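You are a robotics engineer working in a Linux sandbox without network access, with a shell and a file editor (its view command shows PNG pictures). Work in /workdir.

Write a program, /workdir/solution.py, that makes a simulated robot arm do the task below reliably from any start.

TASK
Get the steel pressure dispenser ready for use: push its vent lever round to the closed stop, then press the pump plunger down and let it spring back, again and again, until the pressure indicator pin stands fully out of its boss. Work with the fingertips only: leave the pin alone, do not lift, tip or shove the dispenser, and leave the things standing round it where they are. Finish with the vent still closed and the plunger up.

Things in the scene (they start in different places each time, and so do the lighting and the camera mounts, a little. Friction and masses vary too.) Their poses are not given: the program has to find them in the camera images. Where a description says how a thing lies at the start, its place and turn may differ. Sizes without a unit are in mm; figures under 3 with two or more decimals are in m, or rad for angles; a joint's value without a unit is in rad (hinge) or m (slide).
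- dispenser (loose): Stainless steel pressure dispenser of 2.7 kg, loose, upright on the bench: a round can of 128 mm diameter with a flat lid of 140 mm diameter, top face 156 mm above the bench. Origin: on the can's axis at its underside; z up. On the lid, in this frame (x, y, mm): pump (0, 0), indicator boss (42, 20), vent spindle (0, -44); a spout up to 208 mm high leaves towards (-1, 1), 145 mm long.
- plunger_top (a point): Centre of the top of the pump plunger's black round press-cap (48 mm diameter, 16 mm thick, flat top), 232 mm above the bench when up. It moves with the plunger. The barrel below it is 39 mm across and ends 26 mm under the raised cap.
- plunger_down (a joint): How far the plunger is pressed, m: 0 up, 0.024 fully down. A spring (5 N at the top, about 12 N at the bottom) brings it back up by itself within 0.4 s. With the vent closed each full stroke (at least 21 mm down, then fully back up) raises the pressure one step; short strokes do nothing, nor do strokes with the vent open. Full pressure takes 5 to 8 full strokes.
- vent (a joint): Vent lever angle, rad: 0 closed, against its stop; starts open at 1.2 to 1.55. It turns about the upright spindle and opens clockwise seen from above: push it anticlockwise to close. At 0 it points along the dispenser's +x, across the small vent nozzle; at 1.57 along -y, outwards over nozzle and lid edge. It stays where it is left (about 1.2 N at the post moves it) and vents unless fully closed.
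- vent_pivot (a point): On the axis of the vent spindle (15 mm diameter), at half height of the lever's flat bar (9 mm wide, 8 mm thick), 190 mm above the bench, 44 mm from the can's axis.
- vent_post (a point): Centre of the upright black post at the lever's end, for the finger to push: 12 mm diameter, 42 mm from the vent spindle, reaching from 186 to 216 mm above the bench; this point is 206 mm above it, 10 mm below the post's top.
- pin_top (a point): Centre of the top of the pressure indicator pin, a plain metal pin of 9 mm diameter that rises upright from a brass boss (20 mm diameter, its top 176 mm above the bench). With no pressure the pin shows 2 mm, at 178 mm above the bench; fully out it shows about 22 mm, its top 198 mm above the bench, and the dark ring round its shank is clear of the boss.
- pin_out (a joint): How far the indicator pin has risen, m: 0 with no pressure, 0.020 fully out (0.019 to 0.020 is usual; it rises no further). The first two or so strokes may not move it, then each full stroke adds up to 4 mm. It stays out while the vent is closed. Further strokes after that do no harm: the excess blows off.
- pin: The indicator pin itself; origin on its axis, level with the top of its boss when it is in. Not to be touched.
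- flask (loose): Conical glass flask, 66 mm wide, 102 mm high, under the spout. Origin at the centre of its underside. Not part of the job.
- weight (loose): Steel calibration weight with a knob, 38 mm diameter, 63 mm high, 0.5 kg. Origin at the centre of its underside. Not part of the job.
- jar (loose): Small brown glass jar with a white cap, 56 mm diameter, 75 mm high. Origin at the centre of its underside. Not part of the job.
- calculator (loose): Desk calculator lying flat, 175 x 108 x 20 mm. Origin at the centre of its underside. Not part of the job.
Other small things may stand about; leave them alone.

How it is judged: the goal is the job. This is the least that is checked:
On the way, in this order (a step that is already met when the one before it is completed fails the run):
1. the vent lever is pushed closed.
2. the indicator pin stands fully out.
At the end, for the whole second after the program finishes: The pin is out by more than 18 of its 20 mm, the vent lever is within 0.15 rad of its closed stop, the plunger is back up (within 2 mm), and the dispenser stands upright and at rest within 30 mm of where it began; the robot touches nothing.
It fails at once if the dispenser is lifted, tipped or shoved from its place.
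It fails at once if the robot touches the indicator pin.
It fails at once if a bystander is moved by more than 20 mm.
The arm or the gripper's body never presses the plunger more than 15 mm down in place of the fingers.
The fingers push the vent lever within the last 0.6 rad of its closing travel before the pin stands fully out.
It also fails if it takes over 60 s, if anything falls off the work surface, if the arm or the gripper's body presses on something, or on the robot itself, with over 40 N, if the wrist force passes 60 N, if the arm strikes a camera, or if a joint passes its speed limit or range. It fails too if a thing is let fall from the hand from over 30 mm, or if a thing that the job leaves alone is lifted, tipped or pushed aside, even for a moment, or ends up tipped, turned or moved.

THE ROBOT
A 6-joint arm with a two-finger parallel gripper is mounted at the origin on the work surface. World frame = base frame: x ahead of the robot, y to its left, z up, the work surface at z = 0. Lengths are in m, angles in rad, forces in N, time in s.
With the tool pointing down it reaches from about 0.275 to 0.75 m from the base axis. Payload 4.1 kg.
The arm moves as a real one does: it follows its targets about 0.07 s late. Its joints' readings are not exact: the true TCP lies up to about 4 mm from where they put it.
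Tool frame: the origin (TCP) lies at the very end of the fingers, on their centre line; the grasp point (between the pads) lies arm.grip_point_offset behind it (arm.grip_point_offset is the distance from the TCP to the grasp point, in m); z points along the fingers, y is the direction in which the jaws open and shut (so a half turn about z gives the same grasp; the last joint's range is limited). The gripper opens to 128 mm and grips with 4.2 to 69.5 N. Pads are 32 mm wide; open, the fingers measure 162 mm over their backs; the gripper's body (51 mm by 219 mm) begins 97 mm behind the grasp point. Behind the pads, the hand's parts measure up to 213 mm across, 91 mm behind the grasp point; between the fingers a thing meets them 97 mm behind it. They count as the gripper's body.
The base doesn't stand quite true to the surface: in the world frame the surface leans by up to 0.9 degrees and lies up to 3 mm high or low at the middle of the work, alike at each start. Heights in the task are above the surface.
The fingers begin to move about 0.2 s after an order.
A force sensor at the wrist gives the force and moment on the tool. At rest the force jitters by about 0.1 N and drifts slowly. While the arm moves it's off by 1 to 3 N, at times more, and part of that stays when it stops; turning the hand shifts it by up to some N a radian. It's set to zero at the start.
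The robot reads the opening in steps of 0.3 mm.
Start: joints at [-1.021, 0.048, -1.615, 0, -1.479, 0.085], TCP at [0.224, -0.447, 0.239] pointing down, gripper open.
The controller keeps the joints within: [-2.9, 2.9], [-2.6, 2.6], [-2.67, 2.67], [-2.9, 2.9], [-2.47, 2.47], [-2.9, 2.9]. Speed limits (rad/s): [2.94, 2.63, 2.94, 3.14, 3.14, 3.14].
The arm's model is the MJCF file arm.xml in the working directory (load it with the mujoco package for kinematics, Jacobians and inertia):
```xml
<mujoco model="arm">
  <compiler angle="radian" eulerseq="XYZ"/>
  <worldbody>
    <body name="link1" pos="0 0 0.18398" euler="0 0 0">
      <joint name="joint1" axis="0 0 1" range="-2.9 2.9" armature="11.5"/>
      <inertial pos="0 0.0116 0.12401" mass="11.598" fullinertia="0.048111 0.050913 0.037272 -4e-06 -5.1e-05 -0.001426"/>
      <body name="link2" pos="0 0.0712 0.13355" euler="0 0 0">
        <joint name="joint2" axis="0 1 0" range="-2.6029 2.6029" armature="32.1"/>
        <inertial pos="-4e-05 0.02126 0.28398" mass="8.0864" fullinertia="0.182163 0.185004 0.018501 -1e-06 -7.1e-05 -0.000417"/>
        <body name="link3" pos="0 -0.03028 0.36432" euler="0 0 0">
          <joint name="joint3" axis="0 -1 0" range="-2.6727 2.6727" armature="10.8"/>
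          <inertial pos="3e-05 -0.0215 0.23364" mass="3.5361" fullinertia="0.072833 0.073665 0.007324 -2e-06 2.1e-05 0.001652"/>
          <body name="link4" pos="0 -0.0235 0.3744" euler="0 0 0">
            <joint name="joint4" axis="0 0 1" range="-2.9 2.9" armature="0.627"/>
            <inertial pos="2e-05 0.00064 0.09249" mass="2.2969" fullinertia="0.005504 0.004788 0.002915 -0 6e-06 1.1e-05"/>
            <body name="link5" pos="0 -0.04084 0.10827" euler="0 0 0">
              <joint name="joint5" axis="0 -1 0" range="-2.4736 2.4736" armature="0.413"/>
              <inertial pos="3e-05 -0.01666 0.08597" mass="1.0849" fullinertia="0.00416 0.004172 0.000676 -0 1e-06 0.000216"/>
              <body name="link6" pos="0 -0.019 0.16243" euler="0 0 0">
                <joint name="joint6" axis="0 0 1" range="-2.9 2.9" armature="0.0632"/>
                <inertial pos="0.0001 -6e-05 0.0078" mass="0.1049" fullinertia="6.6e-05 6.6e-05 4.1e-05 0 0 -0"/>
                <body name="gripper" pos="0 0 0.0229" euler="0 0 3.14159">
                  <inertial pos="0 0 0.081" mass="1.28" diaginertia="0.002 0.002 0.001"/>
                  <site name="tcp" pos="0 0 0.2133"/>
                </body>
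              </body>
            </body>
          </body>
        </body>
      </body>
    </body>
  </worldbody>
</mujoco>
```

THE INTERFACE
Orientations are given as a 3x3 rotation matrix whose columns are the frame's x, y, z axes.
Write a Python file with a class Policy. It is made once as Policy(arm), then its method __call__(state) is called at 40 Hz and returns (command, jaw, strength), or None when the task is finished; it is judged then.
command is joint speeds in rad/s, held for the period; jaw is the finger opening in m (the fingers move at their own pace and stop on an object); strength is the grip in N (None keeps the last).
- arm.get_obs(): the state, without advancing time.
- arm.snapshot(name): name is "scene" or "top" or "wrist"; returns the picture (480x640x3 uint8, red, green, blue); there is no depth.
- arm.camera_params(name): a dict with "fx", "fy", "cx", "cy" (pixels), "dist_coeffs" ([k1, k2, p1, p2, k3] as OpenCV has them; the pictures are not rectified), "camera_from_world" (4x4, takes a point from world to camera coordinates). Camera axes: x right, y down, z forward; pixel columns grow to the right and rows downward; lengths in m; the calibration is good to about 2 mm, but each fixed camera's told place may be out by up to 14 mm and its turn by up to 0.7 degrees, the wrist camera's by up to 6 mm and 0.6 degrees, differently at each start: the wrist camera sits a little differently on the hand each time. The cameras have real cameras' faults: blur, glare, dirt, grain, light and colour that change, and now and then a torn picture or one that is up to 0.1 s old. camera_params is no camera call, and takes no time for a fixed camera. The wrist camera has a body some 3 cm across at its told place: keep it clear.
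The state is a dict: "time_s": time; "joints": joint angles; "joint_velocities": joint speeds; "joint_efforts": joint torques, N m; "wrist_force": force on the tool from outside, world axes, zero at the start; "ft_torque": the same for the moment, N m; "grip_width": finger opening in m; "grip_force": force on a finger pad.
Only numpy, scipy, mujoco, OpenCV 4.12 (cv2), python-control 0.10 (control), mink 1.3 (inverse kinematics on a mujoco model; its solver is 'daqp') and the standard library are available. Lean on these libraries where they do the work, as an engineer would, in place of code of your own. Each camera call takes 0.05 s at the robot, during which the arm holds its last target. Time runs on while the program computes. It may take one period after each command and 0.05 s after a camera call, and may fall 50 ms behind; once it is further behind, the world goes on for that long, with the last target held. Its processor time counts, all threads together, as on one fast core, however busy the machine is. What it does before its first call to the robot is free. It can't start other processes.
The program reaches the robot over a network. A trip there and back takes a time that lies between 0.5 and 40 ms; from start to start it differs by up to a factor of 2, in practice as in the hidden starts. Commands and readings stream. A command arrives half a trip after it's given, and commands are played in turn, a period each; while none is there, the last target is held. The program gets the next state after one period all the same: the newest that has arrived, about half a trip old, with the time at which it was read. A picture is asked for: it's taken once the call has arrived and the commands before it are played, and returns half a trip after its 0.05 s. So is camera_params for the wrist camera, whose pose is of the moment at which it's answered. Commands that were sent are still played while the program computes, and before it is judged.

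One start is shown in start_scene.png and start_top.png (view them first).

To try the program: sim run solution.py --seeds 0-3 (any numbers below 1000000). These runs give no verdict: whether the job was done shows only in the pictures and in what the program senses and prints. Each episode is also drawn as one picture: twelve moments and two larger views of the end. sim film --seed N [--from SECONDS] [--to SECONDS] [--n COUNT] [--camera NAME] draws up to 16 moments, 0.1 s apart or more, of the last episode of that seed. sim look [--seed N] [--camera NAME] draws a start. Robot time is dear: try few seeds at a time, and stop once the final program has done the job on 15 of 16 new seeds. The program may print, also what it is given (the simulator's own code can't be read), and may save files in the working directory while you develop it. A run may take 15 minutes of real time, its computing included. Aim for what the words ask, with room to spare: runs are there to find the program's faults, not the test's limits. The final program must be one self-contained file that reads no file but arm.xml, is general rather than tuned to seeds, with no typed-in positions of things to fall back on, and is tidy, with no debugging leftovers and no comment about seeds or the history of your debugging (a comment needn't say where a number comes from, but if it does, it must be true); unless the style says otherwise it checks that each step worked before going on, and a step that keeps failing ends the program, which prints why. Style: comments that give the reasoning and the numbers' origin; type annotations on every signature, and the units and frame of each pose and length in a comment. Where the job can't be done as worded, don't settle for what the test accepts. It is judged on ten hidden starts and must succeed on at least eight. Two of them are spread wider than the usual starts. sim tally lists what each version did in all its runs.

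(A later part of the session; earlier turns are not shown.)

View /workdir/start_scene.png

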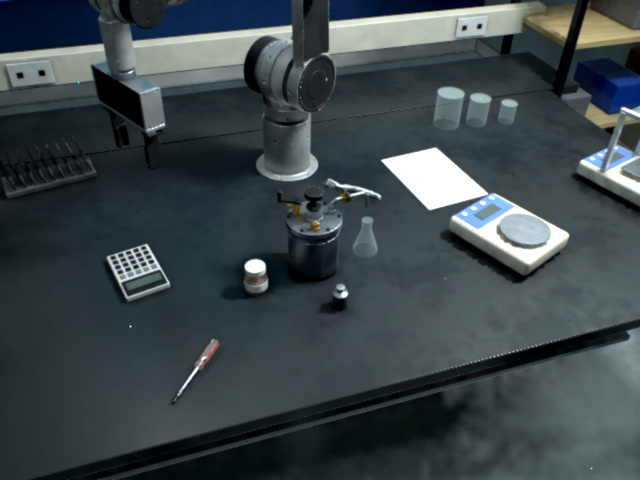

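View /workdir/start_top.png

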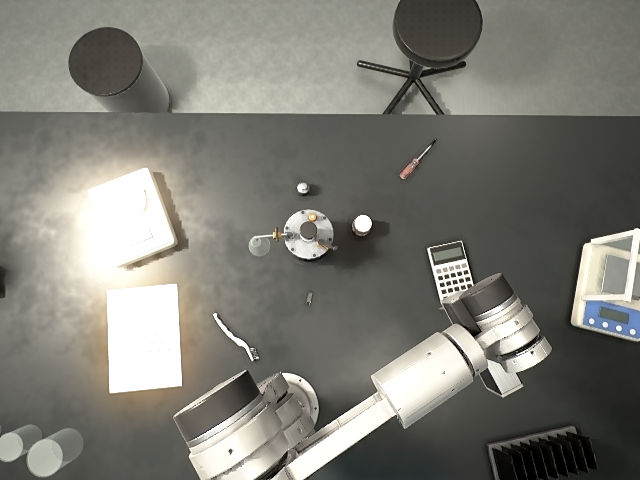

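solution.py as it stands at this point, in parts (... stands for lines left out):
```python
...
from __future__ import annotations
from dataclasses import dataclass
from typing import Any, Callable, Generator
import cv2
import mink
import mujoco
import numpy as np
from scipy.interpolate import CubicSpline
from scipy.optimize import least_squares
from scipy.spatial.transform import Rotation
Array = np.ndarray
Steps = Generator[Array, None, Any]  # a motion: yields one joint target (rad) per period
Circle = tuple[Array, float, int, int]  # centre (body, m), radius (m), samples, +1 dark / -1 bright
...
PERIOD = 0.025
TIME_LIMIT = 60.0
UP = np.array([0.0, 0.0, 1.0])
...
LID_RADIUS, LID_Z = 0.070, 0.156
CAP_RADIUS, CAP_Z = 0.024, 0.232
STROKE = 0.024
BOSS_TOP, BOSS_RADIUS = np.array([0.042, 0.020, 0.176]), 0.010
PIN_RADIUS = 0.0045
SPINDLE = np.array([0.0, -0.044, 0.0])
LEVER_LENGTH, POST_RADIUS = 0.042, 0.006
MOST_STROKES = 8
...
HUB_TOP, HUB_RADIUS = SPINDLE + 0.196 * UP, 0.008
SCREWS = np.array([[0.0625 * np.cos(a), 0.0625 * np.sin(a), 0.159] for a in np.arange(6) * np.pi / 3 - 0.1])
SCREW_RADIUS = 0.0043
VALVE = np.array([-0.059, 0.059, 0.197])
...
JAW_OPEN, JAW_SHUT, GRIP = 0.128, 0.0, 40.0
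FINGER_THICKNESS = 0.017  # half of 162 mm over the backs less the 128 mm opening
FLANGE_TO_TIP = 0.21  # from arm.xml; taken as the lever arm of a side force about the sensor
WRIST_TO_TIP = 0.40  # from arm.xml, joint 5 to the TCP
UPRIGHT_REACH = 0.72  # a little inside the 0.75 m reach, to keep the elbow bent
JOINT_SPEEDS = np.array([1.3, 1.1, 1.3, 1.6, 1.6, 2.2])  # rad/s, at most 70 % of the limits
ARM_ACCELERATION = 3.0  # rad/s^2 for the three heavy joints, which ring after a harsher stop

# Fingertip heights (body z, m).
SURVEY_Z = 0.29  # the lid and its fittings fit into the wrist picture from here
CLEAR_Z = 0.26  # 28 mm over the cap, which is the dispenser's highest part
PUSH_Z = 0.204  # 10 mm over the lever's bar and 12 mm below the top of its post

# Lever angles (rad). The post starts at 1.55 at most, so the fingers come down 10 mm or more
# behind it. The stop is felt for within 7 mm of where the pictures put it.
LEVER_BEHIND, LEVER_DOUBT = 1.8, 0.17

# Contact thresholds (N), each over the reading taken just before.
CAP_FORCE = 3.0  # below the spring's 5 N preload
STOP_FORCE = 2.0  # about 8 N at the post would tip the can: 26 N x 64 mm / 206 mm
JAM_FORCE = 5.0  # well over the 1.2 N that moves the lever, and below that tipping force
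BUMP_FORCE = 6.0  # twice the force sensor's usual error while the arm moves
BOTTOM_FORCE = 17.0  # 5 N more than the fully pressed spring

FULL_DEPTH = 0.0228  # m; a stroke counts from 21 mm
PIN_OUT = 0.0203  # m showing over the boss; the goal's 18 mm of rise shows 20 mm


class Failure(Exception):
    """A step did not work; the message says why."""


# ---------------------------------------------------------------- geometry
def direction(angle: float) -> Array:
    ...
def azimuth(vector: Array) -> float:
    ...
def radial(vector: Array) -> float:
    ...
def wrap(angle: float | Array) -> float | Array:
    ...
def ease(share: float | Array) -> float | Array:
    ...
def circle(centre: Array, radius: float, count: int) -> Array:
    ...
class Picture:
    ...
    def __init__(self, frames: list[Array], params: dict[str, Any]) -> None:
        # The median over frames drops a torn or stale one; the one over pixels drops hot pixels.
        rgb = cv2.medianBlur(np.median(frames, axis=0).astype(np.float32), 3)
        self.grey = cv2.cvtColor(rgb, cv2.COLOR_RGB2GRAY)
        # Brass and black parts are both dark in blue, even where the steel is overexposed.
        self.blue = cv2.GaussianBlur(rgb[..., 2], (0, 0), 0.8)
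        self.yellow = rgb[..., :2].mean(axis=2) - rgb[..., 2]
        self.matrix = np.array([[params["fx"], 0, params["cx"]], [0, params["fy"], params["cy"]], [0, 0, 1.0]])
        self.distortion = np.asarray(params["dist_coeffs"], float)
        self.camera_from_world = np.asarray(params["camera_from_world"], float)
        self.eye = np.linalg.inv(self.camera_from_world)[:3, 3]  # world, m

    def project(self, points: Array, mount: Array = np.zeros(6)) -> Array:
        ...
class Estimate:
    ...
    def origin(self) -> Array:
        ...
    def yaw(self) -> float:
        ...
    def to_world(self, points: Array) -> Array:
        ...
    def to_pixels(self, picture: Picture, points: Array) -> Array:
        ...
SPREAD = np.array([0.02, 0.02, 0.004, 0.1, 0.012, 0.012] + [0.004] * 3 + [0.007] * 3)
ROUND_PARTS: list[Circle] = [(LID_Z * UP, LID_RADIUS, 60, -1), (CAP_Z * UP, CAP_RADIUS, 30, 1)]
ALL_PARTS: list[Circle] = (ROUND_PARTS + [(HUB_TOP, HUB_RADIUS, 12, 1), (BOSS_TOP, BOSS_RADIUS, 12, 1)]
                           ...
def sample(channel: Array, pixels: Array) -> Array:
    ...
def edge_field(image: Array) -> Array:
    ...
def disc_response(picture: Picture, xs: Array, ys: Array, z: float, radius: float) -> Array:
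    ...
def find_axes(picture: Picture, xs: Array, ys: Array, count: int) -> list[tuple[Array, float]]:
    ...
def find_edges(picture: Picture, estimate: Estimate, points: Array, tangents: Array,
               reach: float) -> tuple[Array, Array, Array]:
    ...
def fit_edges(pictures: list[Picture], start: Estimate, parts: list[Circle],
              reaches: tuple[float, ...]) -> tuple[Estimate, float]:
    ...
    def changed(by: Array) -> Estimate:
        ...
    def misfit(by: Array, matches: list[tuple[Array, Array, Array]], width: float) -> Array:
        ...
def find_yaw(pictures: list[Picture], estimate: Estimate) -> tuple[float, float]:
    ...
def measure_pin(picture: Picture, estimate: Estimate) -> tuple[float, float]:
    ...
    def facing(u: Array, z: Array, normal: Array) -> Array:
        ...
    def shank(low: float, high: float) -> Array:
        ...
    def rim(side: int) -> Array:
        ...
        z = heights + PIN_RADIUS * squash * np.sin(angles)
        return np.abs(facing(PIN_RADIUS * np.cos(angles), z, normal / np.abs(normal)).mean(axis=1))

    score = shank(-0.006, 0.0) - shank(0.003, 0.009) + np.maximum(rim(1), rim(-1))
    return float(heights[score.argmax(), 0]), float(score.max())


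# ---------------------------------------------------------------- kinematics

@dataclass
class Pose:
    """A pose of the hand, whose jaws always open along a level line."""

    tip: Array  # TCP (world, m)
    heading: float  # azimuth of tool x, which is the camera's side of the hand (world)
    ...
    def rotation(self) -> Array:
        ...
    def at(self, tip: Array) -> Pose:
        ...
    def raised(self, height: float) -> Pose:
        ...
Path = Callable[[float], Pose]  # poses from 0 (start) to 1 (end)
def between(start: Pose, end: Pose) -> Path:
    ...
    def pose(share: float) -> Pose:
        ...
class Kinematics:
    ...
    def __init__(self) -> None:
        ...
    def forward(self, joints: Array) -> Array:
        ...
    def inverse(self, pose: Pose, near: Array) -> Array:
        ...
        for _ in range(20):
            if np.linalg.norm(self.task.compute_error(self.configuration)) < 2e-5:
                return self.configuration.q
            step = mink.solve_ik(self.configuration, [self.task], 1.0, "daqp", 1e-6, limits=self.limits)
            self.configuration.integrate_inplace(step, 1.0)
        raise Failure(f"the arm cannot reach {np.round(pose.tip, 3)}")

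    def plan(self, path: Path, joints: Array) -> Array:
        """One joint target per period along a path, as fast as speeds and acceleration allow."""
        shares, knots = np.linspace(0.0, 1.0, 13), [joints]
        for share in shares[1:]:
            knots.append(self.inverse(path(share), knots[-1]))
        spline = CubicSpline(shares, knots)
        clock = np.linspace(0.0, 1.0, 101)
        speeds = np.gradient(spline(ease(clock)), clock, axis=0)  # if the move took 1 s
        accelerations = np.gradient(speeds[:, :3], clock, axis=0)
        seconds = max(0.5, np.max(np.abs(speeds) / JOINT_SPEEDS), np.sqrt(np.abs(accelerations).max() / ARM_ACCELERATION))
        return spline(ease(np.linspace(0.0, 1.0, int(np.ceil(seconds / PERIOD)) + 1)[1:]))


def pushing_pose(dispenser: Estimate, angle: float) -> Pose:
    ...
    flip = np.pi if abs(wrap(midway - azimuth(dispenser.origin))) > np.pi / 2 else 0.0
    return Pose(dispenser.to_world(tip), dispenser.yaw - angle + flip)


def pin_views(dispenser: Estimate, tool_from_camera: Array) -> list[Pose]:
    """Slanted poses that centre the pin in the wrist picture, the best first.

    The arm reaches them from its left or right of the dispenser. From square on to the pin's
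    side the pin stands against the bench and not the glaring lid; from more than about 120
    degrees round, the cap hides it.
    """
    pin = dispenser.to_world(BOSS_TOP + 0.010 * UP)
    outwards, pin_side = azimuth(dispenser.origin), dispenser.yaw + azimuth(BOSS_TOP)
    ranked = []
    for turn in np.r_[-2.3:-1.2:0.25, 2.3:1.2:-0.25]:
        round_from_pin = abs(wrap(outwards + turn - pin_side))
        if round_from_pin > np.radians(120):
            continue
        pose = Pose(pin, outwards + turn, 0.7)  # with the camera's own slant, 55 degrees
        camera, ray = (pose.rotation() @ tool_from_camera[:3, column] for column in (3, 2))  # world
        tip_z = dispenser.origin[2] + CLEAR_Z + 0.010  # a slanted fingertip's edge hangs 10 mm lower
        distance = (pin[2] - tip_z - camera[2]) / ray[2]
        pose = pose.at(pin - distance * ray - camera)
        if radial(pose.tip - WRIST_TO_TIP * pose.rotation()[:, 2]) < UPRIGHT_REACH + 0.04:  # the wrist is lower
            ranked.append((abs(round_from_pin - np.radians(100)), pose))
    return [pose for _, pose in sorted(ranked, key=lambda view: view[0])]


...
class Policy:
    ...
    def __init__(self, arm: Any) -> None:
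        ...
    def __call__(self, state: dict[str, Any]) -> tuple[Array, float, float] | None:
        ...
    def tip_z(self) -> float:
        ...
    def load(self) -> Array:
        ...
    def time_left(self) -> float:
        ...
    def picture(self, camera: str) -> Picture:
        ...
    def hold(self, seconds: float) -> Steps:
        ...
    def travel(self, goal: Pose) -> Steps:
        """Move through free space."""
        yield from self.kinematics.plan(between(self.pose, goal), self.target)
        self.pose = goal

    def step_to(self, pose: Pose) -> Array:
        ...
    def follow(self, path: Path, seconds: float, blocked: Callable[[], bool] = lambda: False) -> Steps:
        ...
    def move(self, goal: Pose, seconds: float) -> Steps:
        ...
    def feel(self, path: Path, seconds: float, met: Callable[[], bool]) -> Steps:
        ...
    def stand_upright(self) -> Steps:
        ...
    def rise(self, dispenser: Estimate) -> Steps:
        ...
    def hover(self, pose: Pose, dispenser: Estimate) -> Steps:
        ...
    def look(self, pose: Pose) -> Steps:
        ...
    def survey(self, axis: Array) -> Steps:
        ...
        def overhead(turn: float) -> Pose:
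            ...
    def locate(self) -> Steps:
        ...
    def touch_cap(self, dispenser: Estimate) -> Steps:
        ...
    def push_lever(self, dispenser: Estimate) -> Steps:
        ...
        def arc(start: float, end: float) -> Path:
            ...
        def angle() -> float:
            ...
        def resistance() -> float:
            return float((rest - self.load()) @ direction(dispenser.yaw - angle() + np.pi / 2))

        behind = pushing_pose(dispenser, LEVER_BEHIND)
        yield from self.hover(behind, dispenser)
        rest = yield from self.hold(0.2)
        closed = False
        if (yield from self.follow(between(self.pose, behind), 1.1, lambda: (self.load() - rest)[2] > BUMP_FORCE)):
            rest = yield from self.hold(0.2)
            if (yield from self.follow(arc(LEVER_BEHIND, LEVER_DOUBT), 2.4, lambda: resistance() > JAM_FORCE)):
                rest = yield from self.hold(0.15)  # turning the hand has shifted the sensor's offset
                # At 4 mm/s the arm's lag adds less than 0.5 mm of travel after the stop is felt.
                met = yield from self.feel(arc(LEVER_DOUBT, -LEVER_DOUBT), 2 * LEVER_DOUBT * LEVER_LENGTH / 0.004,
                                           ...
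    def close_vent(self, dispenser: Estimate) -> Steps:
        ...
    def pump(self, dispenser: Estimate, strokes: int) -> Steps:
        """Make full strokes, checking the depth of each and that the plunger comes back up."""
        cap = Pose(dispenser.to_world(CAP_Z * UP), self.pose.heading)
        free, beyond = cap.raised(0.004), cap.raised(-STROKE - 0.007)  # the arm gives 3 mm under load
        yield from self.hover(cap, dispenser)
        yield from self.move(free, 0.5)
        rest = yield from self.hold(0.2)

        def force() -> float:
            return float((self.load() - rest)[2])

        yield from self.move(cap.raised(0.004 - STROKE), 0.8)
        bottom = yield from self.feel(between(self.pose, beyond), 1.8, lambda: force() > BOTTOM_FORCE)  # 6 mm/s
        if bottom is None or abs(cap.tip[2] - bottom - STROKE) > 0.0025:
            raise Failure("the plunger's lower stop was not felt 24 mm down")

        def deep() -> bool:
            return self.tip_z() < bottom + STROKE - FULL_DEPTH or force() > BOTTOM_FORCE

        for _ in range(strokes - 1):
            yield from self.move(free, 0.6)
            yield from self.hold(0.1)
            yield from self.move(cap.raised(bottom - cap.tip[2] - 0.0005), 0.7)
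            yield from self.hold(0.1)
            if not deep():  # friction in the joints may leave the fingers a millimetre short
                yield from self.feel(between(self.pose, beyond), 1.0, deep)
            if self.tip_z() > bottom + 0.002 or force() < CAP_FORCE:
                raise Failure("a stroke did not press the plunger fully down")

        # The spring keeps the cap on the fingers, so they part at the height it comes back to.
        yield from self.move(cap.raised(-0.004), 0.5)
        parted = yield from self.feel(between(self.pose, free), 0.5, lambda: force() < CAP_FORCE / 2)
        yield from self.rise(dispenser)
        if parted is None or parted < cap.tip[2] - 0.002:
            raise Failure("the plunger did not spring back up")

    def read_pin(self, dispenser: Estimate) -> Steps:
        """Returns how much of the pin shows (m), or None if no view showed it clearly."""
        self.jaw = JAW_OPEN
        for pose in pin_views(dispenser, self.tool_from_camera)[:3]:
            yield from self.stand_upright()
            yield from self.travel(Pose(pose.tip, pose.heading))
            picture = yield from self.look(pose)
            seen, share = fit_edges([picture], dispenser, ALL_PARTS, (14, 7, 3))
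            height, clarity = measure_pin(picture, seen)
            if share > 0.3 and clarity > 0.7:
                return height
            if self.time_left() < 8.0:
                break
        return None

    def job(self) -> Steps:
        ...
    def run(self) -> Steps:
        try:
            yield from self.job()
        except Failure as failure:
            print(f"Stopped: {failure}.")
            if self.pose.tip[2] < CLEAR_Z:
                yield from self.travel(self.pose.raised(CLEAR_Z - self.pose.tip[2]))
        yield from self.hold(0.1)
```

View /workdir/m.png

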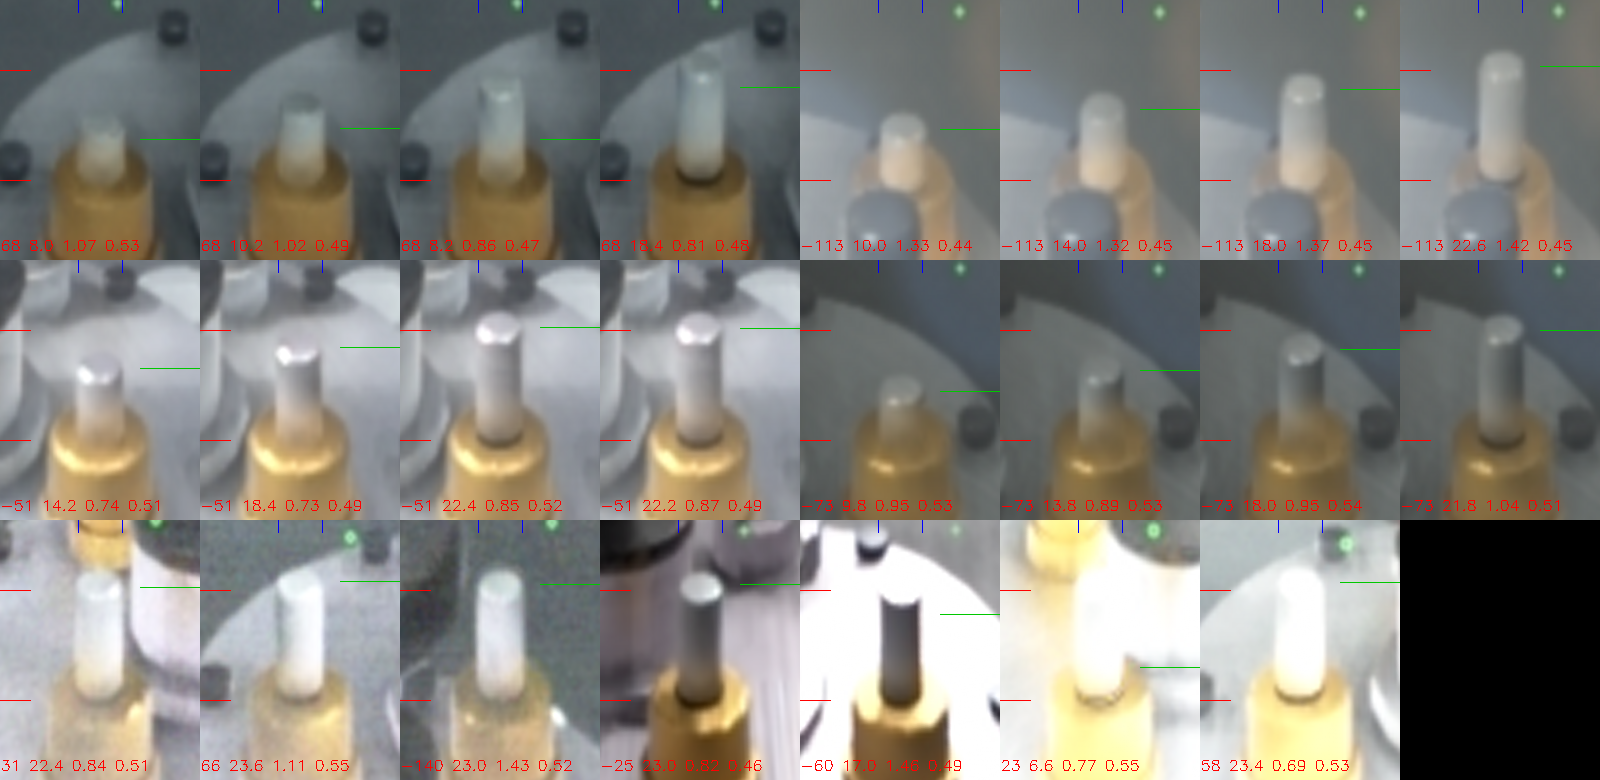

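```bash
cd /workdir; cat > ring.py <<'E'
import pickle,sys,cv2,numpy as np
from solution import *
np.set_printoptions(precision=0,suppress=True,linewidth=200)
for f in sys.argv[1:]:
  x,p,l=pickle.load(open(f,'rb')); E=Estimate(x['est'])
  for c,t,fr,par in p[1:]:
    P=Picture(fr,par); s=P.eye-E.to_world(BOSS_TOP); a=azimuth(s)-E.yaw
    if radial(s)<s[2] or abs(wrap(a-.444))>2.45: continue
    e,sh=fit_edges([P],E,ALL_PARTS,(14,7,3)); h,cl=measure_pin(P,e)
    zs=np.arange(-.005,.0066,.0005)
    g=BOSS_TOP+zs[:,None,None]*UP+PIN_RADIUS*np.array([direction(a+u) for u in np.linspace(-.8,.8,9)])
    red=np.median(fr,0).astype('f4')[...,0]
    pr=sample(red,e.to_pixels(P,g)).mean(1)
    d=[(min(pr[i-6:i].max(),pr[i+1:i+7].max())-pr[i]) for i in range(6,len(zs)-6)]; i=np.argmax(d)+6
    print(f'{h*1000:5.1f} depth {max(d):5.1f} rel {max(d)/(pr[i]+max(d)):.3f} at {zs[i]*1000:.1f}',pr)
E
python ring.py data/part_*.pkl data/r_*.pkl
```

```text
  8.0 depth  16.4 rel 0.125 at 2.0 [133. 134. 134. 136. 138. 140. 141. 138. 133. 128. 123. 119. 115. 114. 114. 117. 120. 123. 125. 128. 131. 134. 137. 140.]
 10.2 depth  15.8 rel 0.124 at 1.5 [136. 137. 137. 138. 139. 138. 136. 132. 126. 121. 117. 113. 111. 112. 114. 118. 121. 123. 125. 128. 130. 133. 137. 140.]
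  8.2 depth  15.8 rel 0.125 at 1.5 [133. 133. 134. 134. 135. 134. 131. 127. 122. 118. 114. 112. 110. 110. 112. 115. 119. 121. 124. 126. 129. 132. 135. 139.]
 18.4 depth  47.8 rel 0.452 at 2.5 [136. 135. 135. 134. 132. 128. 123. 116. 110. 106. 101.  96.  89.  77.  64.  58.  59.  72.  86.  96. 105. 111. 117. 123.]
 10.0 depth  -0.5 rel -0.004 at -2.0 [123. 123. 123. 123. 123. 123. 124. 125. 127. 129. 134. 143. 156. 171. 184. 193. 199. 202. 203. 203. 203. 203. 202. 200.]
 14.0 depth  -0.3 rel -0.002 at -2.0 [123. 123. 123. 123. 124. 124. 124. 124. 126. 128. 133. 142. 156. 170. 183. 194. 199. 202. 203. 204. 204. 203. 201. 199.]
 18.0 depth  -0.0 rel -0.000 at -2.0 [123. 123. 123. 123. 124. 124. 124. 124. 126. 128. 134. 142. 156. 171. 184. 193. 197. 200. 201. 201. 201. 200. 199. 197.]
 22.6 depth   1.5 rel 0.012 at -0.5 [124. 124. 124. 124. 124. 123. 123. 122. 122. 122. 122. 123. 123. 122. 123. 127. 137. 150. 160. 167. 171. 174. 176. 177.]
 14.2 depth  12.8 rel 0.068 at 3.5 [169. 177. 191. 211. 231. 244. 246. 235. 222. 210. 201. 194. 188. 183. 178. 176. 175. 175. 176. 178. 180. 183. 186. 188.]
 18.4 depth  12.1 rel 0.063 at 3.5 [171. 179. 194. 214. 234. 245. 244. 235. 223. 210. 201. 194. 189. 184. 180. 179. 178. 180. 182. 184. 186. 189. 190. 192.]
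 22.4 depth  40.0 rel 0.257 at 3.0 [172. 183. 199. 219. 237. 242. 238. 224. 209. 197. 186. 174. 159. 136. 118. 113. 116. 127. 136. 143. 148. 152. 156. 159.]
 22.2 depth  39.0 rel 0.256 at 2.5 [176. 188. 204. 225. 241. 244. 237. 222. 209. 197. 186. 173. 155. 132. 117. 113. 118. 128. 136. 142. 147. 152. 157. 161.]
  9.8 depth   7.7 rel 0.059 at 2.5 [132. 137. 145. 155. 162. 163. 156. 147. 139. 134. 131. 128. 125. 123. 123. 122. 123. 124. 125. 127. 129. 130. 132. 133.]
 13.8 depth   7.6 rel 0.059 at 3.0 [127. 132. 140. 151. 159. 158. 151. 143. 136. 131. 128. 124. 122. 120. 120. 120. 120. 121. 122. 123. 125. 127. 128. 129.]
 18.0 depth   6.9 rel 0.054 at 3.0 [126. 131. 140. 150. 157. 156. 149. 142. 136. 132. 129. 126. 123. 121. 121. 121. 121. 122. 123. 125. 126. 127. 128. 128.]
 21.8 depth  29.9 rel 0.277 at 2.5 [126. 132. 140. 149. 152. 148. 139. 131. 124. 118. 111. 103.  92.  82.  75.  78.  84.  91.  97. 101. 105. 108. 110. 113.]
 22.4 depth  33.9 rel 0.174 at 2.0 [203. 204. 206. 208. 209. 210. 207. 202. 196. 189. 185. 181. 175. 169. 162. 156. 159. 167. 182. 197. 206. 213. 219. 225.]
 23.6 depth  50.2 rel 0.252 at 2.5 [217. 217. 218. 219. 221. 220. 217. 212. 206. 199. 192. 185. 178. 169. 159. 149. 147. 155. 172. 190. 203. 212. 218. 223.]
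 23.0 depth  31.3 rel 0.181 at 1.5 [192. 193. 193. 193. 192. 189. 182. 173. 165. 158. 154. 150. 146. 142. 138. 138. 144. 155. 168. 178. 187. 194. 201. 207.]
 23.0 depth  31.7 rel 0.321 at 2.5 [101. 105. 115. 131. 150. 169. 178. 181. 178. 174. 166. 154. 129. 101.  79.  67.  72.  79.  85.  90.  95.  99. 103. 107.]
 17.0 depth  18.4 rel 0.179 at 3.5 [110. 115. 126. 141. 163. 186. 210. 227. 230. 227. 218. 204. 179. 147. 117.  94.  86.  84.  87.  90.  93.  96.  99. 103.]
  6.6 depth  52.0 rel 0.206 at 2.5 [255. 255. 255. 255. 255. 255. 255. 255. 254. 253. 249. 241. 232. 220. 207. 201. 206. 214. 226. 242. 252. 255. 255. 255.]
 23.4 depth  77.2 rel 0.305 at 3.0 [255. 255. 255. 255. 255. 255. 255. 255. 255. 254. 253. 252. 247. 236. 214. 187. 176. 184. 212. 241. 252. 255. 255. 255.]
```

```bash
cd /workdir; python - <<'E'
s=open('solution.py').read()
def rep(a,b):
    global s
    assert s.count(a)==1,a
    s=s.replace(a,b)
rep('''        rgb = cv2.medianBlur(np.median(frames, axis=0).astype(np.float32), 3)
''','''        sharp = np.median(frames, axis=0).astype(np.float32)
        rgb = cv2.medianBlur(sharp, 3)
        self.red = np.ascontiguousarray(sharp[..., 0])  # unfiltered, for the pin's thin ring
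''')
rep('''PIN_OUT = 0.0203  # m showing over the boss; the goal's 18 mm of rise shows 20 mm
''','''PIN_OUT = 0.0205  # m showing over the boss: 22 mm fully out, 18 to 19 mm one stroke short
RING_OUT = 0.16  # darkness of the line at the pin's foot; mere shading there gives up to 0.13
''')
rep('''# ---------------------------------------------------------------- kinematics
''','''def measure_ring(picture: Picture, estimate: Estimate) -> float:
    """How much darker (0..1) a thin line at the pin's foot is than both brass and pin beside it."""
    facing = azimuth(picture.eye - estimate.to_world(BOSS_TOP)) - estimate.yaw
    near_side = PIN_RADIUS * np.array([direction(facing + angle) for angle in np.linspace(-0.8, 0.8, 9)])
    zs = np.arange(-0.003, 0.0071, 0.0005)  # m over the boss
    pixels = estimate.to_pixels(picture, BOSS_TOP + zs[:, None, None] * UP + near_side)
    profile = sample(picture.red, pixels).mean(axis=1)  # brass and steel are both bright in red
    windows = np.lib.stride_tricks.sliding_window_view(profile, 13)  # 3 mm either side of each height
    flanks = np.minimum(windows[:, :6].max(axis=1), windows[:, 7:].max(axis=1))
    return float(np.max(1 - windows[:, 6] / (flanks + 1e-3)))


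# ---------------------------------------------------------------- kinematics
''')
a=s.index('    The arm reaches them from its left'); b=s.index('        pose = Pose(pin, outwards')
s=s[:a]+'''    The arm reaches them from its left or right of the dispenser. From square on to the pin's
    side the pin stands against the bench and not the glaring lid. From more than about 120
    degrees round the cap hides it, and from the lever's side the closed post hides its foot.
    """
    pin = dispenser.to_world(BOSS_TOP + 0.010 * UP)
    outwards, pin_side = azimuth(dispenser.origin), dispenser.yaw + azimuth(BOSS_TOP)
    ranked = []
    for turn in np.r_[-2.3:-1.2:0.25, 2.3:1.2:-0.25]:
        degrees_round = np.degrees(wrap(outwards + turn - pin_side))
        if abs(degrees_round) > 120:
            continue
'''+s[b:]
rep("ranked.append((abs(round_from_pin - np.radians(100)), pose))","ranked.append((min(abs(degrees_round - 100), abs(degrees_round + 80)), pose))")
a=s.index('        for _ in range(strokes - 1):'); b=s.index('        # The spring keeps')
s=s[:a]+'''        full, short = 1, 0
        while full < strokes:
            yield from self.move(free, 0.6)
            yield from self.hold(0.1)
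            released = force() < CAP_FORCE
            yield from self.move(cap.raised(bottom - cap.tip[2] - 0.0005), 0.7)
            yield from self.hold(0.1)
            if not deep():  # friction in the joints may leave the fingers a millimetre short
                yield from self.feel(between(self.pose, beyond), 1.0, deep)
            if released and self.tip_z() < bottom + 0.002 and force() > CAP_FORCE:
                full += 1
            else:
                short += 1
            if short == 3:
                raise Failure("three strokes did not take the plunger fully up and down")

'''+s[b:]
a=s.index('    def read_pin')
s=s[:a]+'''    def pin_is_out(self, dispenser: Estimate, view: Pose) -> Steps:
        """Returns whether the pin is seen fully out, by its height or by its dark ring.

        Either will do, as plain steel against steel may show no outline, and blur no ring.
        """
        self.jaw = JAW_OPEN
        yield from self.travel(Pose(view.tip, view.heading))
        picture = yield from self.look(view)
        seen, share = fit_edges([picture], dispenser, ALL_PARTS, (14, 7, 3))
        (height, clarity), ring = measure_pin(picture, seen), measure_ring(picture, seen)
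        print(f"Pin: {1000 * height:.1f} of 22 mm (clarity {clarity:.2f}), ring darkness {ring:.2f}.")
        aligned = share > 0.3  # about 0.5 is usual: from this slant many outline points are hidden
        return aligned and ((height > PIN_OUT and clarity > 0.6) or ring > RING_OUT)

    def job(self) -> Steps:
        dispenser = yield from self.locate()
        dispenser = yield from self.close_vent(dispenser)
        views = pin_views(dispenser, self.tool_from_camera)
        # Spare strokes do no harm and a look takes as long as three, so the most that can be
        # needed come first. A second round makes two more and looks from another side.
        for strokes, choice in ((MOST_STROKES, 0), (2, 2)):
            yield from self.pump(dispenser, strokes)
            if not views:
                raise Failure("the pumping is done, but no view of the pin is in reach to check it")
            if (yield from self.pin_is_out(dispenser, views[min(choice, len(views) - 1)])):
                print("Done: the vent is closed, the pin is out and the plunger is up.")
                return
            if self.time_left() < 15.0:  # what a second round takes
                break
        raise Failure("the pin was not seen fully out after pumping")

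    def run(self) -> Steps:
        """The job; if it fails or time runs out, says why and lifts the fingers clear."""
        try:
            for target in self.job():
                yield target
                if self.time_left() < 2.0:
                    raise Failure("time ran out")
        except Failure as failure:
            print(f"Stopped: {failure}.")
            yield from self.hold(0.2)
            tip = self.kinematics.forward(self.target)[:3, 3]
            if tip[2] < CLEAR_Z - 0.01:
                yield from self.travel(self.pose.raised(CLEAR_Z - tip[2]))
        yield from self.hold(0.1)
'''
rep('''        yield from self.kinematics.plan(between(self.pose, goal), self.target)
        self.pose = goal
''','''        path = between(self.pose, goal)
        for share, joints in zip(*self.kinematics.plan(path, self.target)):
            self.pose = path(share)
            yield joints
        self.pose = goal
''')
rep('''    def plan(self, path: Path, joints: Array) -> Array:
        """One joint target per period along a path, as fast as speeds and acceleration allow."""''','''    def plan(self, path: Path, joints: Array) -> tuple[Array, Array]:
        """Share of a path and joint target for each period, as fast as the joints should go."""''')
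rep('''        return spline(ease(np.linspace(0.0, 1.0, int(np.ceil(seconds / PERIOD)) + 1)[1:]))''','''        progress = ease(np.linspace(0.0, 1.0, int(np.ceil(seconds / PERIOD)) + 1)[1:])
        return progress, spline(progress)''')
rep('''            tip = self.kinematics.forward(self.target)[:3, 3]
            if tip[2] < CLEAR_Z - 0.01:
                yield from self.travel(self.pose.raised(CLEAR_Z - tip[2]))
''','''            if self.pose.tip[2] < CLEAR_Z:
                yield from self.travel(self.pose.raised(CLEAR_Z - self.pose.tip[2]))
''')
open('solution.py','w').write(s)
E
python - <<'E'
import pickle,glob,numpy as np
from solution import *
import matplotlib; matplotlib.use('Agg'); import matplotlib.pyplot as plt
fig,ax=plt.subplots(4,2,figsize=(18,11))
for f,a in zip(sorted(glob.glob('data/part*.pkl')),ax):
    x,p,l=pickle.load(open(f,'rb')); E=Estimate(x['est']); t=l[:,0]
    ang=wrap(pushing_pose(E,0).heading-l[:,-1]); F=np.c_[-l[:,11],l[:,10]]/.21; k=(t>10.5)&(t<19)
    F=F-F[k][40]; d=E.yaw-ang
    a[0].plot(t[k],-(F[:,0]*-np.sin(d)+F[:,1]*np.cos(d))[k],label='tangential'); a[0].plot(t[k],(F[:,0]*np.cos(d)+F[:,1]*np.sin(d))[k],label='radial'); a[0].plot(t[k],l[k,9],label='Fz',lw=.5); a[0].plot(t[k],ang[k],label='angle'); a[0].grid(); a[0].legend()
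    k=(t>19)&(t<27); a[1].plot(t[k],l[k,9],label='Fz'); a[1].plot(t[k],np.hypot(*(F[k]-F[k][25]).T),label='side'); a[1].plot(t[k],(l[k,6]-l[k,6].min())*1000,label='z');a[1].set_ylim(-2,32);a[1].grid()
plt.tight_layout(); plt.savefig('m.png',dpi=90)
for f in sorted(glob.glob('data/part*.pkl')+glob.glob('data/r_*.pkl')):
  x,p,l=pickle.load(open(f,'rb')); E=Estimate(x['est']); o=[]
  for c,t,fr,par in p[1:]:
    P=Picture(fr,par); s=P.eye-E.to_world(BOSS_TOP); a=azimuth(s)-E.yaw
    if radial(s)<s[2] or abs(wrap(a-.444))>2.45: continue
    e,sh=fit_edges([P],E,ALL_PARTS,(14,7,3)); o.append((round(measure_pin(P,e)[0]*1000,1),round(measure_ring(P,e),2)))
  print(o)
E
```

View /workdir/m.png

```text
[(8.0, 0.12), (10.2, 0.12), (8.2, 0.12), (18.4, 0.45)]
[(10.0, -0.01), (14.0, -0.01), (18.0, -0.0), (22.6, 0.01)]
[(14.2, 0.07), (18.4, 0.06), (22.4, 0.26), (22.2, 0.26)]
[(9.8, 0.06), (13.8, 0.06), (18.0, 0.05), (21.8, 0.28)]
[(22.4, 0.17), (23.6, 0.25), (23.0, 0.18)]
[(23.0, 0.32), (17.0, 0.18)]
[(6.6, 0.21), (23.4, 0.3)]
```

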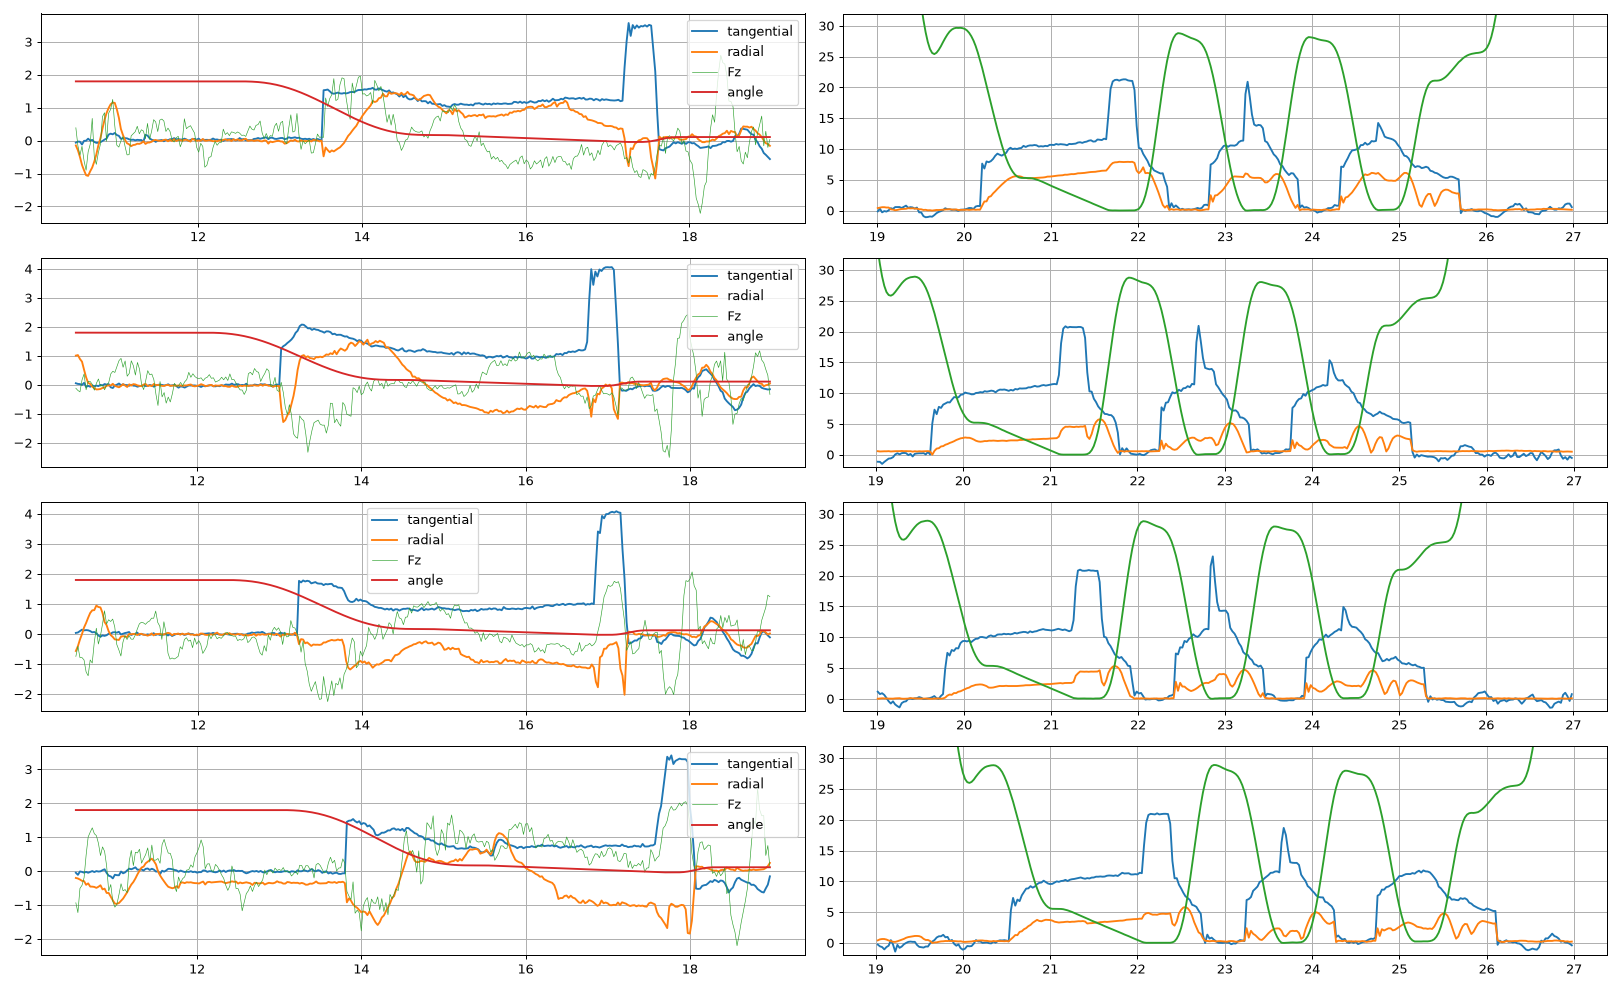

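```bash
cd /workdir; python - <<'E'
import pickle,glob,numpy as np
from solution import *
np.set_printoptions(precision=2,suppress=True,linewidth=220)
for f in sorted(glob.glob('data/part*.pkl')):
    x,p,l=pickle.load(open(f,'rb')); E=Estimate(x['est']); t=l[:,0]
    ang=wrap(pushing_pose(E,0).heading-l[:,-1]); k=np.where((t>14)&(t<18.3))[0]; i=k[ang[k].argmin()]; s=slice(i-10,i+10)
    d=direction(E.yaw+np.pi/2); F=np.c_[-l[:,11],l[:,10],0*t]/.21
    print(f); print('cmd',(l[s,1:4]-l[i,1:4])@d*1000); print('tip',(l[s,4:7]-l[i,1:4])@d*1000); print('F  ',-(F[s]-F[i+30])@d)
    print('raw',-(l[s,7:10]-l[i+30,7:10])@d)
E
```

```text
data/part_486_199.pkl
cmd [-1.01 -0.91 -0.81 -0.71 -0.61 -0.51 -0.41 -0.31 -0.2  -0.1   0.    0.    0.    0.    0.    0.    0.   -0.01 -0.06 -0.17]
tip [-1.68 -1.57 -1.49 -1.37 -1.28 -1.17 -1.08 -0.98 -0.89 -0.8  -0.75 -0.7  -0.64 -0.58 -0.53 -0.5  -0.48 -0.48 -0.47 -0.47]
F   [1.28 1.27 1.25 1.25 1.24 1.25 1.27 1.22 1.24 2.25 3.06 3.64 3.23 3.56 3.44 3.54 3.47 3.52 3.5  3.54]
raw [0.64 0.77 0.91 0.68 0.71 0.62 0.42 0.59 0.46 1.23 2.31 2.77 2.58 2.86 2.47 2.83 2.62 2.63 2.67 2.77]
data/part_494_-140.pkl
cmd [-1.01 -0.91 -0.81 -0.71 -0.61 -0.51 -0.41 -0.3  -0.2  -0.1   0.    0.    0.    0.    0.    0.    0.   -0.01 -0.05 -0.17]
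tip [-1.16 -1.07 -0.96 -0.87 -0.75 -0.66 -0.55 -0.46 -0.35 -0.26 -0.17 -0.11 -0.05  0.01  0.07  0.1   0.11  0.11  0.12  0.11]
F   [1.19 1.18 1.2  1.18 1.21 1.25 1.23 1.23 1.26 1.53 2.98 4.07 3.5  3.96 3.79 4.03 3.97 4.06 4.09 4.1 ]
raw [1.05 1.11 1.29 1.37 1.68 1.35 1.44 1.48 1.27 1.47 2.91 4.   3.48 3.78 3.62 3.86 3.94 3.91 3.9  3.86]
data/part_518_-127.pkl
cmd [-1.   -0.9  -0.8  -0.7  -0.6  -0.5  -0.4  -0.3  -0.2  -0.1   0.    0.    0.    0.    0.    0.    0.   -0.01 -0.05 -0.17]
tip [-0.86 -0.76 -0.66 -0.54 -0.46 -0.35 -0.25 -0.15 -0.06  0.05  0.12  0.18  0.26  0.33  0.38  0.43  0.46  0.46  0.46  0.45]
F   [1.25 1.29 1.29 1.29 1.31 1.26 1.29 1.28 1.31 1.29 2.58 3.73 3.65 4.22 4.14 4.27 4.27 4.33 4.35 4.32]
raw [1.72 1.84 1.65 1.93 1.72 1.96 1.99 2.02 1.78 1.74 2.95 3.96 4.02 4.33 4.43 4.51 4.63 4.67 4.63 4.72]
data/part_580_62.pkl
cmd [-1.01 -0.91 -0.81 -0.71 -0.61 -0.51 -0.41 -0.3  -0.2  -0.1   0.    0.    0.    0.    0.    0.    0.   -0.01 -0.05 -0.17]
tip [-0.85 -0.75 -0.65 -0.54 -0.45 -0.35 -0.25 -0.15 -0.14 -0.13 -0.1  -0.08 -0.05  0.01  0.08  0.14  0.16  0.17  0.19  0.18]
F   [1.15 1.08 1.08 1.09 1.12 1.12 1.16 1.64 2.07 2.3  2.79 3.28 3.76 3.65 3.78 3.53 3.62 3.65 3.68 3.67]
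raw [0.65 0.73 0.66 0.79 0.66 0.71 0.88 1.34 1.62 1.83 2.37 2.81 3.29 3.4  3.36 3.14 3.16 3.23 3.02 3.15]
```

```bash
cd /workdir; python - <<'E'
s=open('solution.py').read()
def rep(a,b):
    global s
    assert s.count(a)==1,a
    s=s.replace(a,b)
rep("within 7 mm of where","within 5 mm of where"); rep("1.8, 0.17","1.8, 0.12")
rep('''STOP_FORCE = 2.0  # about 8 N at the post would tip the can: 26 N x 64 mm / 206 mm
JAM_FORCE = 5.0  # well over the 1.2 N that moves the lever, and below that tipping force
''','''STOP_FORCE = 1.1  # on top of the lever's 1.2 N; the can was measured to slip at about 3.5 N
JAM_FORCE = 4.0  # twice what the swept lever takes, half what tips the can (26 N x 64 / 206 mm)
''')
rep('''                # At 4 mm/s the arm's lag adds less than 0.5 mm of travel after the stop is felt.
''','''                # At 2.5 mm/s the arm's lag adds only about 0.3 mm of travel after the stop is felt.
''')
rep("LEVER_LENGTH / 0.004,","LEVER_LENGTH / 0.0025,")
a=s.index('        cap = Pose(dispenser.to_world(CAP_Z * UP), self.pose.heading)'); b=s.index('    def pin_is_out')
s=s[:a]+'''        def pressed(depth: float) -> Pose:
            """Along the plunger's own axis, so that the fingers don't drag the cap sideways."""
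            return self.pose.at(dispenser.to_world((CAP_Z - depth) * UP))

        def depth() -> float:
            return float(pressed(0.0).tip[2] - self.tip_z())

        def force() -> float:
            return float((self.load() - rest)[2])

        def deep() -> bool:
            return depth() > bottom - SHORT_OF_BOTTOM or force() > BOTTOM_FORCE

        free, beyond = -0.004, STROKE + 0.007  # depths (m); the arm gives up to 3 mm under load
        yield from self.hover(pressed(0.0), dispenser)
        yield from self.move(pressed(free), 0.6)
        rest = yield from self.hold(0.2)
        yield from self.move(pressed(STROKE - 0.003), 0.8)
        height = yield from self.feel(between(self.pose, pressed(beyond)), 2.0, lambda: force() > BOTTOM_FORCE)  # 5 mm/s
        bottom = np.inf if height is None else pressed(0.0).tip[2] - height
        if abs(bottom - STROKE) > 0.0025:
            raise Failure("the plunger's lower stop was not felt 24 mm down")

        full, short = 1, 0
        while full < strokes:
            yield from self.move(pressed(free), 0.6)
            yield from self.hold(0.1)
            released = force() < CAP_FORCE
            yield from self.move(pressed(bottom - SHORT_OF_BOTTOM / 2), 0.75)
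            yield from self.hold(0.1)
            if not deep():  # friction in the joints may leave the fingers a millimetre short
                yield from self.feel(between(self.pose, pressed(beyond)), 1.0, deep)
            if released and depth() > bottom - 0.002 and force() > CAP_FORCE:
                full += 1
            else:
                short += 1
            if short == 3:
                raise Failure("three strokes did not take the plunger fully up and down")

        # The spring keeps the cap on the fingers, so they part at the height it comes back to.
        yield from self.move(pressed(0.004), 0.5)
        parted = yield from self.feel(between(self.pose, pressed(free)), 0.5, lambda: force() < CAP_FORCE * 0.75)
        yield from self.rise(dispenser)
        if parted is None or parted < pressed(0.002).tip[2]:
            raise Failure("the plunger did not spring back up")

'''+s[b:]
rep("FULL_DEPTH = 0.0228  # m; a stroke counts from 21 mm","SHORT_OF_BOTTOM = 0.0012  # m that a stroke may end over the stop; it counts up to 3 mm over")
rep("    def pressed(depth: float)","    def pressed(distance: float)"); rep("(CAP_Z - depth) * UP","(CAP_Z - distance) * UP")
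rep('''"""Along the plunger's own axis, so that the fingers don't drag the cap sideways."""''','''"""`distance` (m) down the plunger's own axis, so the cap isn't dragged sideways."""''')
open('solution.py','w').write(s)
E
(cat solution.py hooks.py; echo "TAG='full'") > dev.py; sim run dev.py --seeds 56,20,43,36
```

```text
seed 56: ran (38.86 s, 0.39 s of it while the program computed)
  peaks (forces smoothed over 0.04 s; joint_speed as a share of its limit): {'wrist_N': 19.85, 'joint_speed': 0.69}
  printed:
      find_axes [(array([ 0.7  , -0.032]), 1.8), (array([0.586, 0.019]), 0.77), (array([ 0.31 , -0.446]), 0.71)]
      find_axes [(array([ 0.69 , -0.016]), 1.57)]
      fit_edges (array([ 0.6859, -0.0197, -0.0039,  0.0163,  0.0043,  0.0177]), 0.81)
      find_yaw [ 2.9833 12.5689]
      fit_edges (array([ 0.686 , -0.0201, -0.003 ,  2.9986,  0.003 ,  0.0182]), 0.82)
      feel 9.4 0.2309 lever 1.8
      feel 17.1 0.2042 lever -0.022
      feel 21.7 0.2068 lever 0.128
      feel 33.5 0.2312 lever 0.128
      fit_edges (array([ 0.6874, -0.0221, -0.002 ,  2.9911, -0.0052,  0.0198]), 0.53)
      measure_pin [0.0224 1.1131]
    Pin: 22.4 of 22 mm (clarity 1.11), ring darkness 0.37.
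    Done: the vent is closed, the pin is out and the plunger is up.
    data/full_686_-20.pkl
seed 20: ran (42.68 s, 0.68 s of it while the program computed)
  peaks (forces smoothed over 0.04 s; joint_speed as a share of its limit): {'wrist_N': 19.3, 'joint_speed': 0.69}
  printed:
      find_axes [(array([ 0.613, -0.125]), 1.62), (array([ 0.616, -0.218]), 0.79), (array([0.466, 0.397]), 0.75)]
      find_axes [(array([ 0.611, -0.113]), 1.58)]
      fit_edges (array([ 0.6084, -0.1118, -0.0033, -0.0004,  0.0038,  0.0179]), 0.76)
      find_yaw [-2.3392 12.5847]
      fit_edges (array([ 0.6086, -0.1118, -0.0025, -2.3338,  0.003 ,  0.017 ]), 0.78)
      feel 9.7 0.2313 lever 1.8
      feel 17.3 0.2051 lever -0.019
      feel 22.1 0.2072 lever 0.131
      feel 23.9 0.2084 lever 0.131
      feel 25.9 0.2083 lever 0.131
      feel 27.8 0.2083 lever 0.131
      feel 29.8 0.2083 lever 0.131
      feel 31.7 0.2083 lever 0.131
      feel 33.7 0.2082 lever 0.131
      feel 35.6 0.2083 lever 0.131
      feel 36.6 0.2315 lever 0.131
      fit_edges (array([ 0.6086, -0.1078, -0.0017, -2.3278,  0.0101,  0.0179]), 0.53)
      measure_pin [0.0166 0.49  ]
    Pin: 16.6 of 22 mm (clarity 0.49), ring darkness 0.42.
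    Done: the vent is closed, the pin is out and the plunger is up.
    data/full_609_-112.pkl
seed 43: ran (39.02 s, 0.41 s of it while the program computed)
  peaks (forces smoothed over 0.04 s; joint_speed as a share of its limit): {'wrist_N': 19.15, 'joint_speed': 0.69}
  printed:
      find_axes [(array([ 0.436, -0.143]), 1.62), (array([0.526, 0.442]), 0.8), (array([ 0.403, -0.062]), 0.75)]
      find_axes [(array([ 0.44 , -0.143]), 1.42)]
      fit_edges (array([ 0.4346, -0.1469, -0.003 , -0.0008,  0.0046,  0.0162]), 0.71)
      find_yaw [-0.8211 13.7818]
      fit_edges (array([ 0.4348, -0.1471, -0.0023, -0.8229,  0.0035,  0.0156]), 0.76)
      feel 9.4 0.2327 lever 1.8
      feel 17.6 0.2052 lever -0.048
      feel 22.0 0.2088 lever 0.102
      feel 25.4 0.21 lever 0.102
      feel 28.8 0.2099 lever 0.102
      feel 32.2 0.21 lever 0.102
      feel 34.8 0.233 lever 0.102
      fit_edges (array([ 0.4347, -0.1422, -0.0004, -0.8153,  0.0169,  0.0204]), 0.55)
      measure_pin [0.0236 1.3204]
    Pin: 23.6 of 22 mm (clarity 1.32), ring darkness 0.33.
    Done: the vent is closed, the pin is out and the plunger is up.
    data/full_435_-147.pkl
seed 36: ran (40.04 s, 0.56 s of it while the program computed)
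  peaks (forces smoothed over 0.04 s; joint_speed as a share of its limit): {'wrist_N': 19.23, 'joint_speed': 0.69}
  printed:
      find_axes [(array([ 0.439, -0.164]), 1.66), (array([ 0.508, -0.104]), 0.93), (array([0.496, 0.397]), 0.71)]
      find_axes [(array([ 0.441, -0.156]), 1.51)]
      fit_edges (array([ 0.4374, -0.1576, -0.0045,  0.0028,  0.0042,  0.0144]), 0.7)
      find_yaw [-0.5383 11.8808]
      fit_edges (array([ 0.4374, -0.1573, -0.004 , -0.5266,  0.0057,  0.0131]), 0.76)
      feel 9.5 0.2327 lever 1.8
      feel 17.4 0.2048 lever -0.038
      feel 21.8 0.2087 lever 0.112
      feel 25.2 0.2099 lever 0.112
      feel 28.6 0.2099 lever 0.112
      feel 32.0 0.2099 lever 0.112
      feel 34.6 0.233 lever 0.112
      fit_edges (array([ 0.438 , -0.1634, -0.0011, -0.5386, -0.0053,  0.0149]), 0.45)
      measure_pin [0.0236 0.6527]
    Pin: 23.6 of 22 mm (clarity 0.65), ring darkness 0.32.
    Done: the vent is closed, the pin is out and the plunger is up.
    data/full_437_-157.pkl
seed 20 drawn, picture: /workdir/pics/film_15_20.png
seed 36 drawn, picture: /workdir/pics/film_15_36.png
seed 43 drawn, picture: /workdir/pics/film_15_43.png
seed 56 drawn, picture: /workdir/pics/film_15_56.png
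4 run
```

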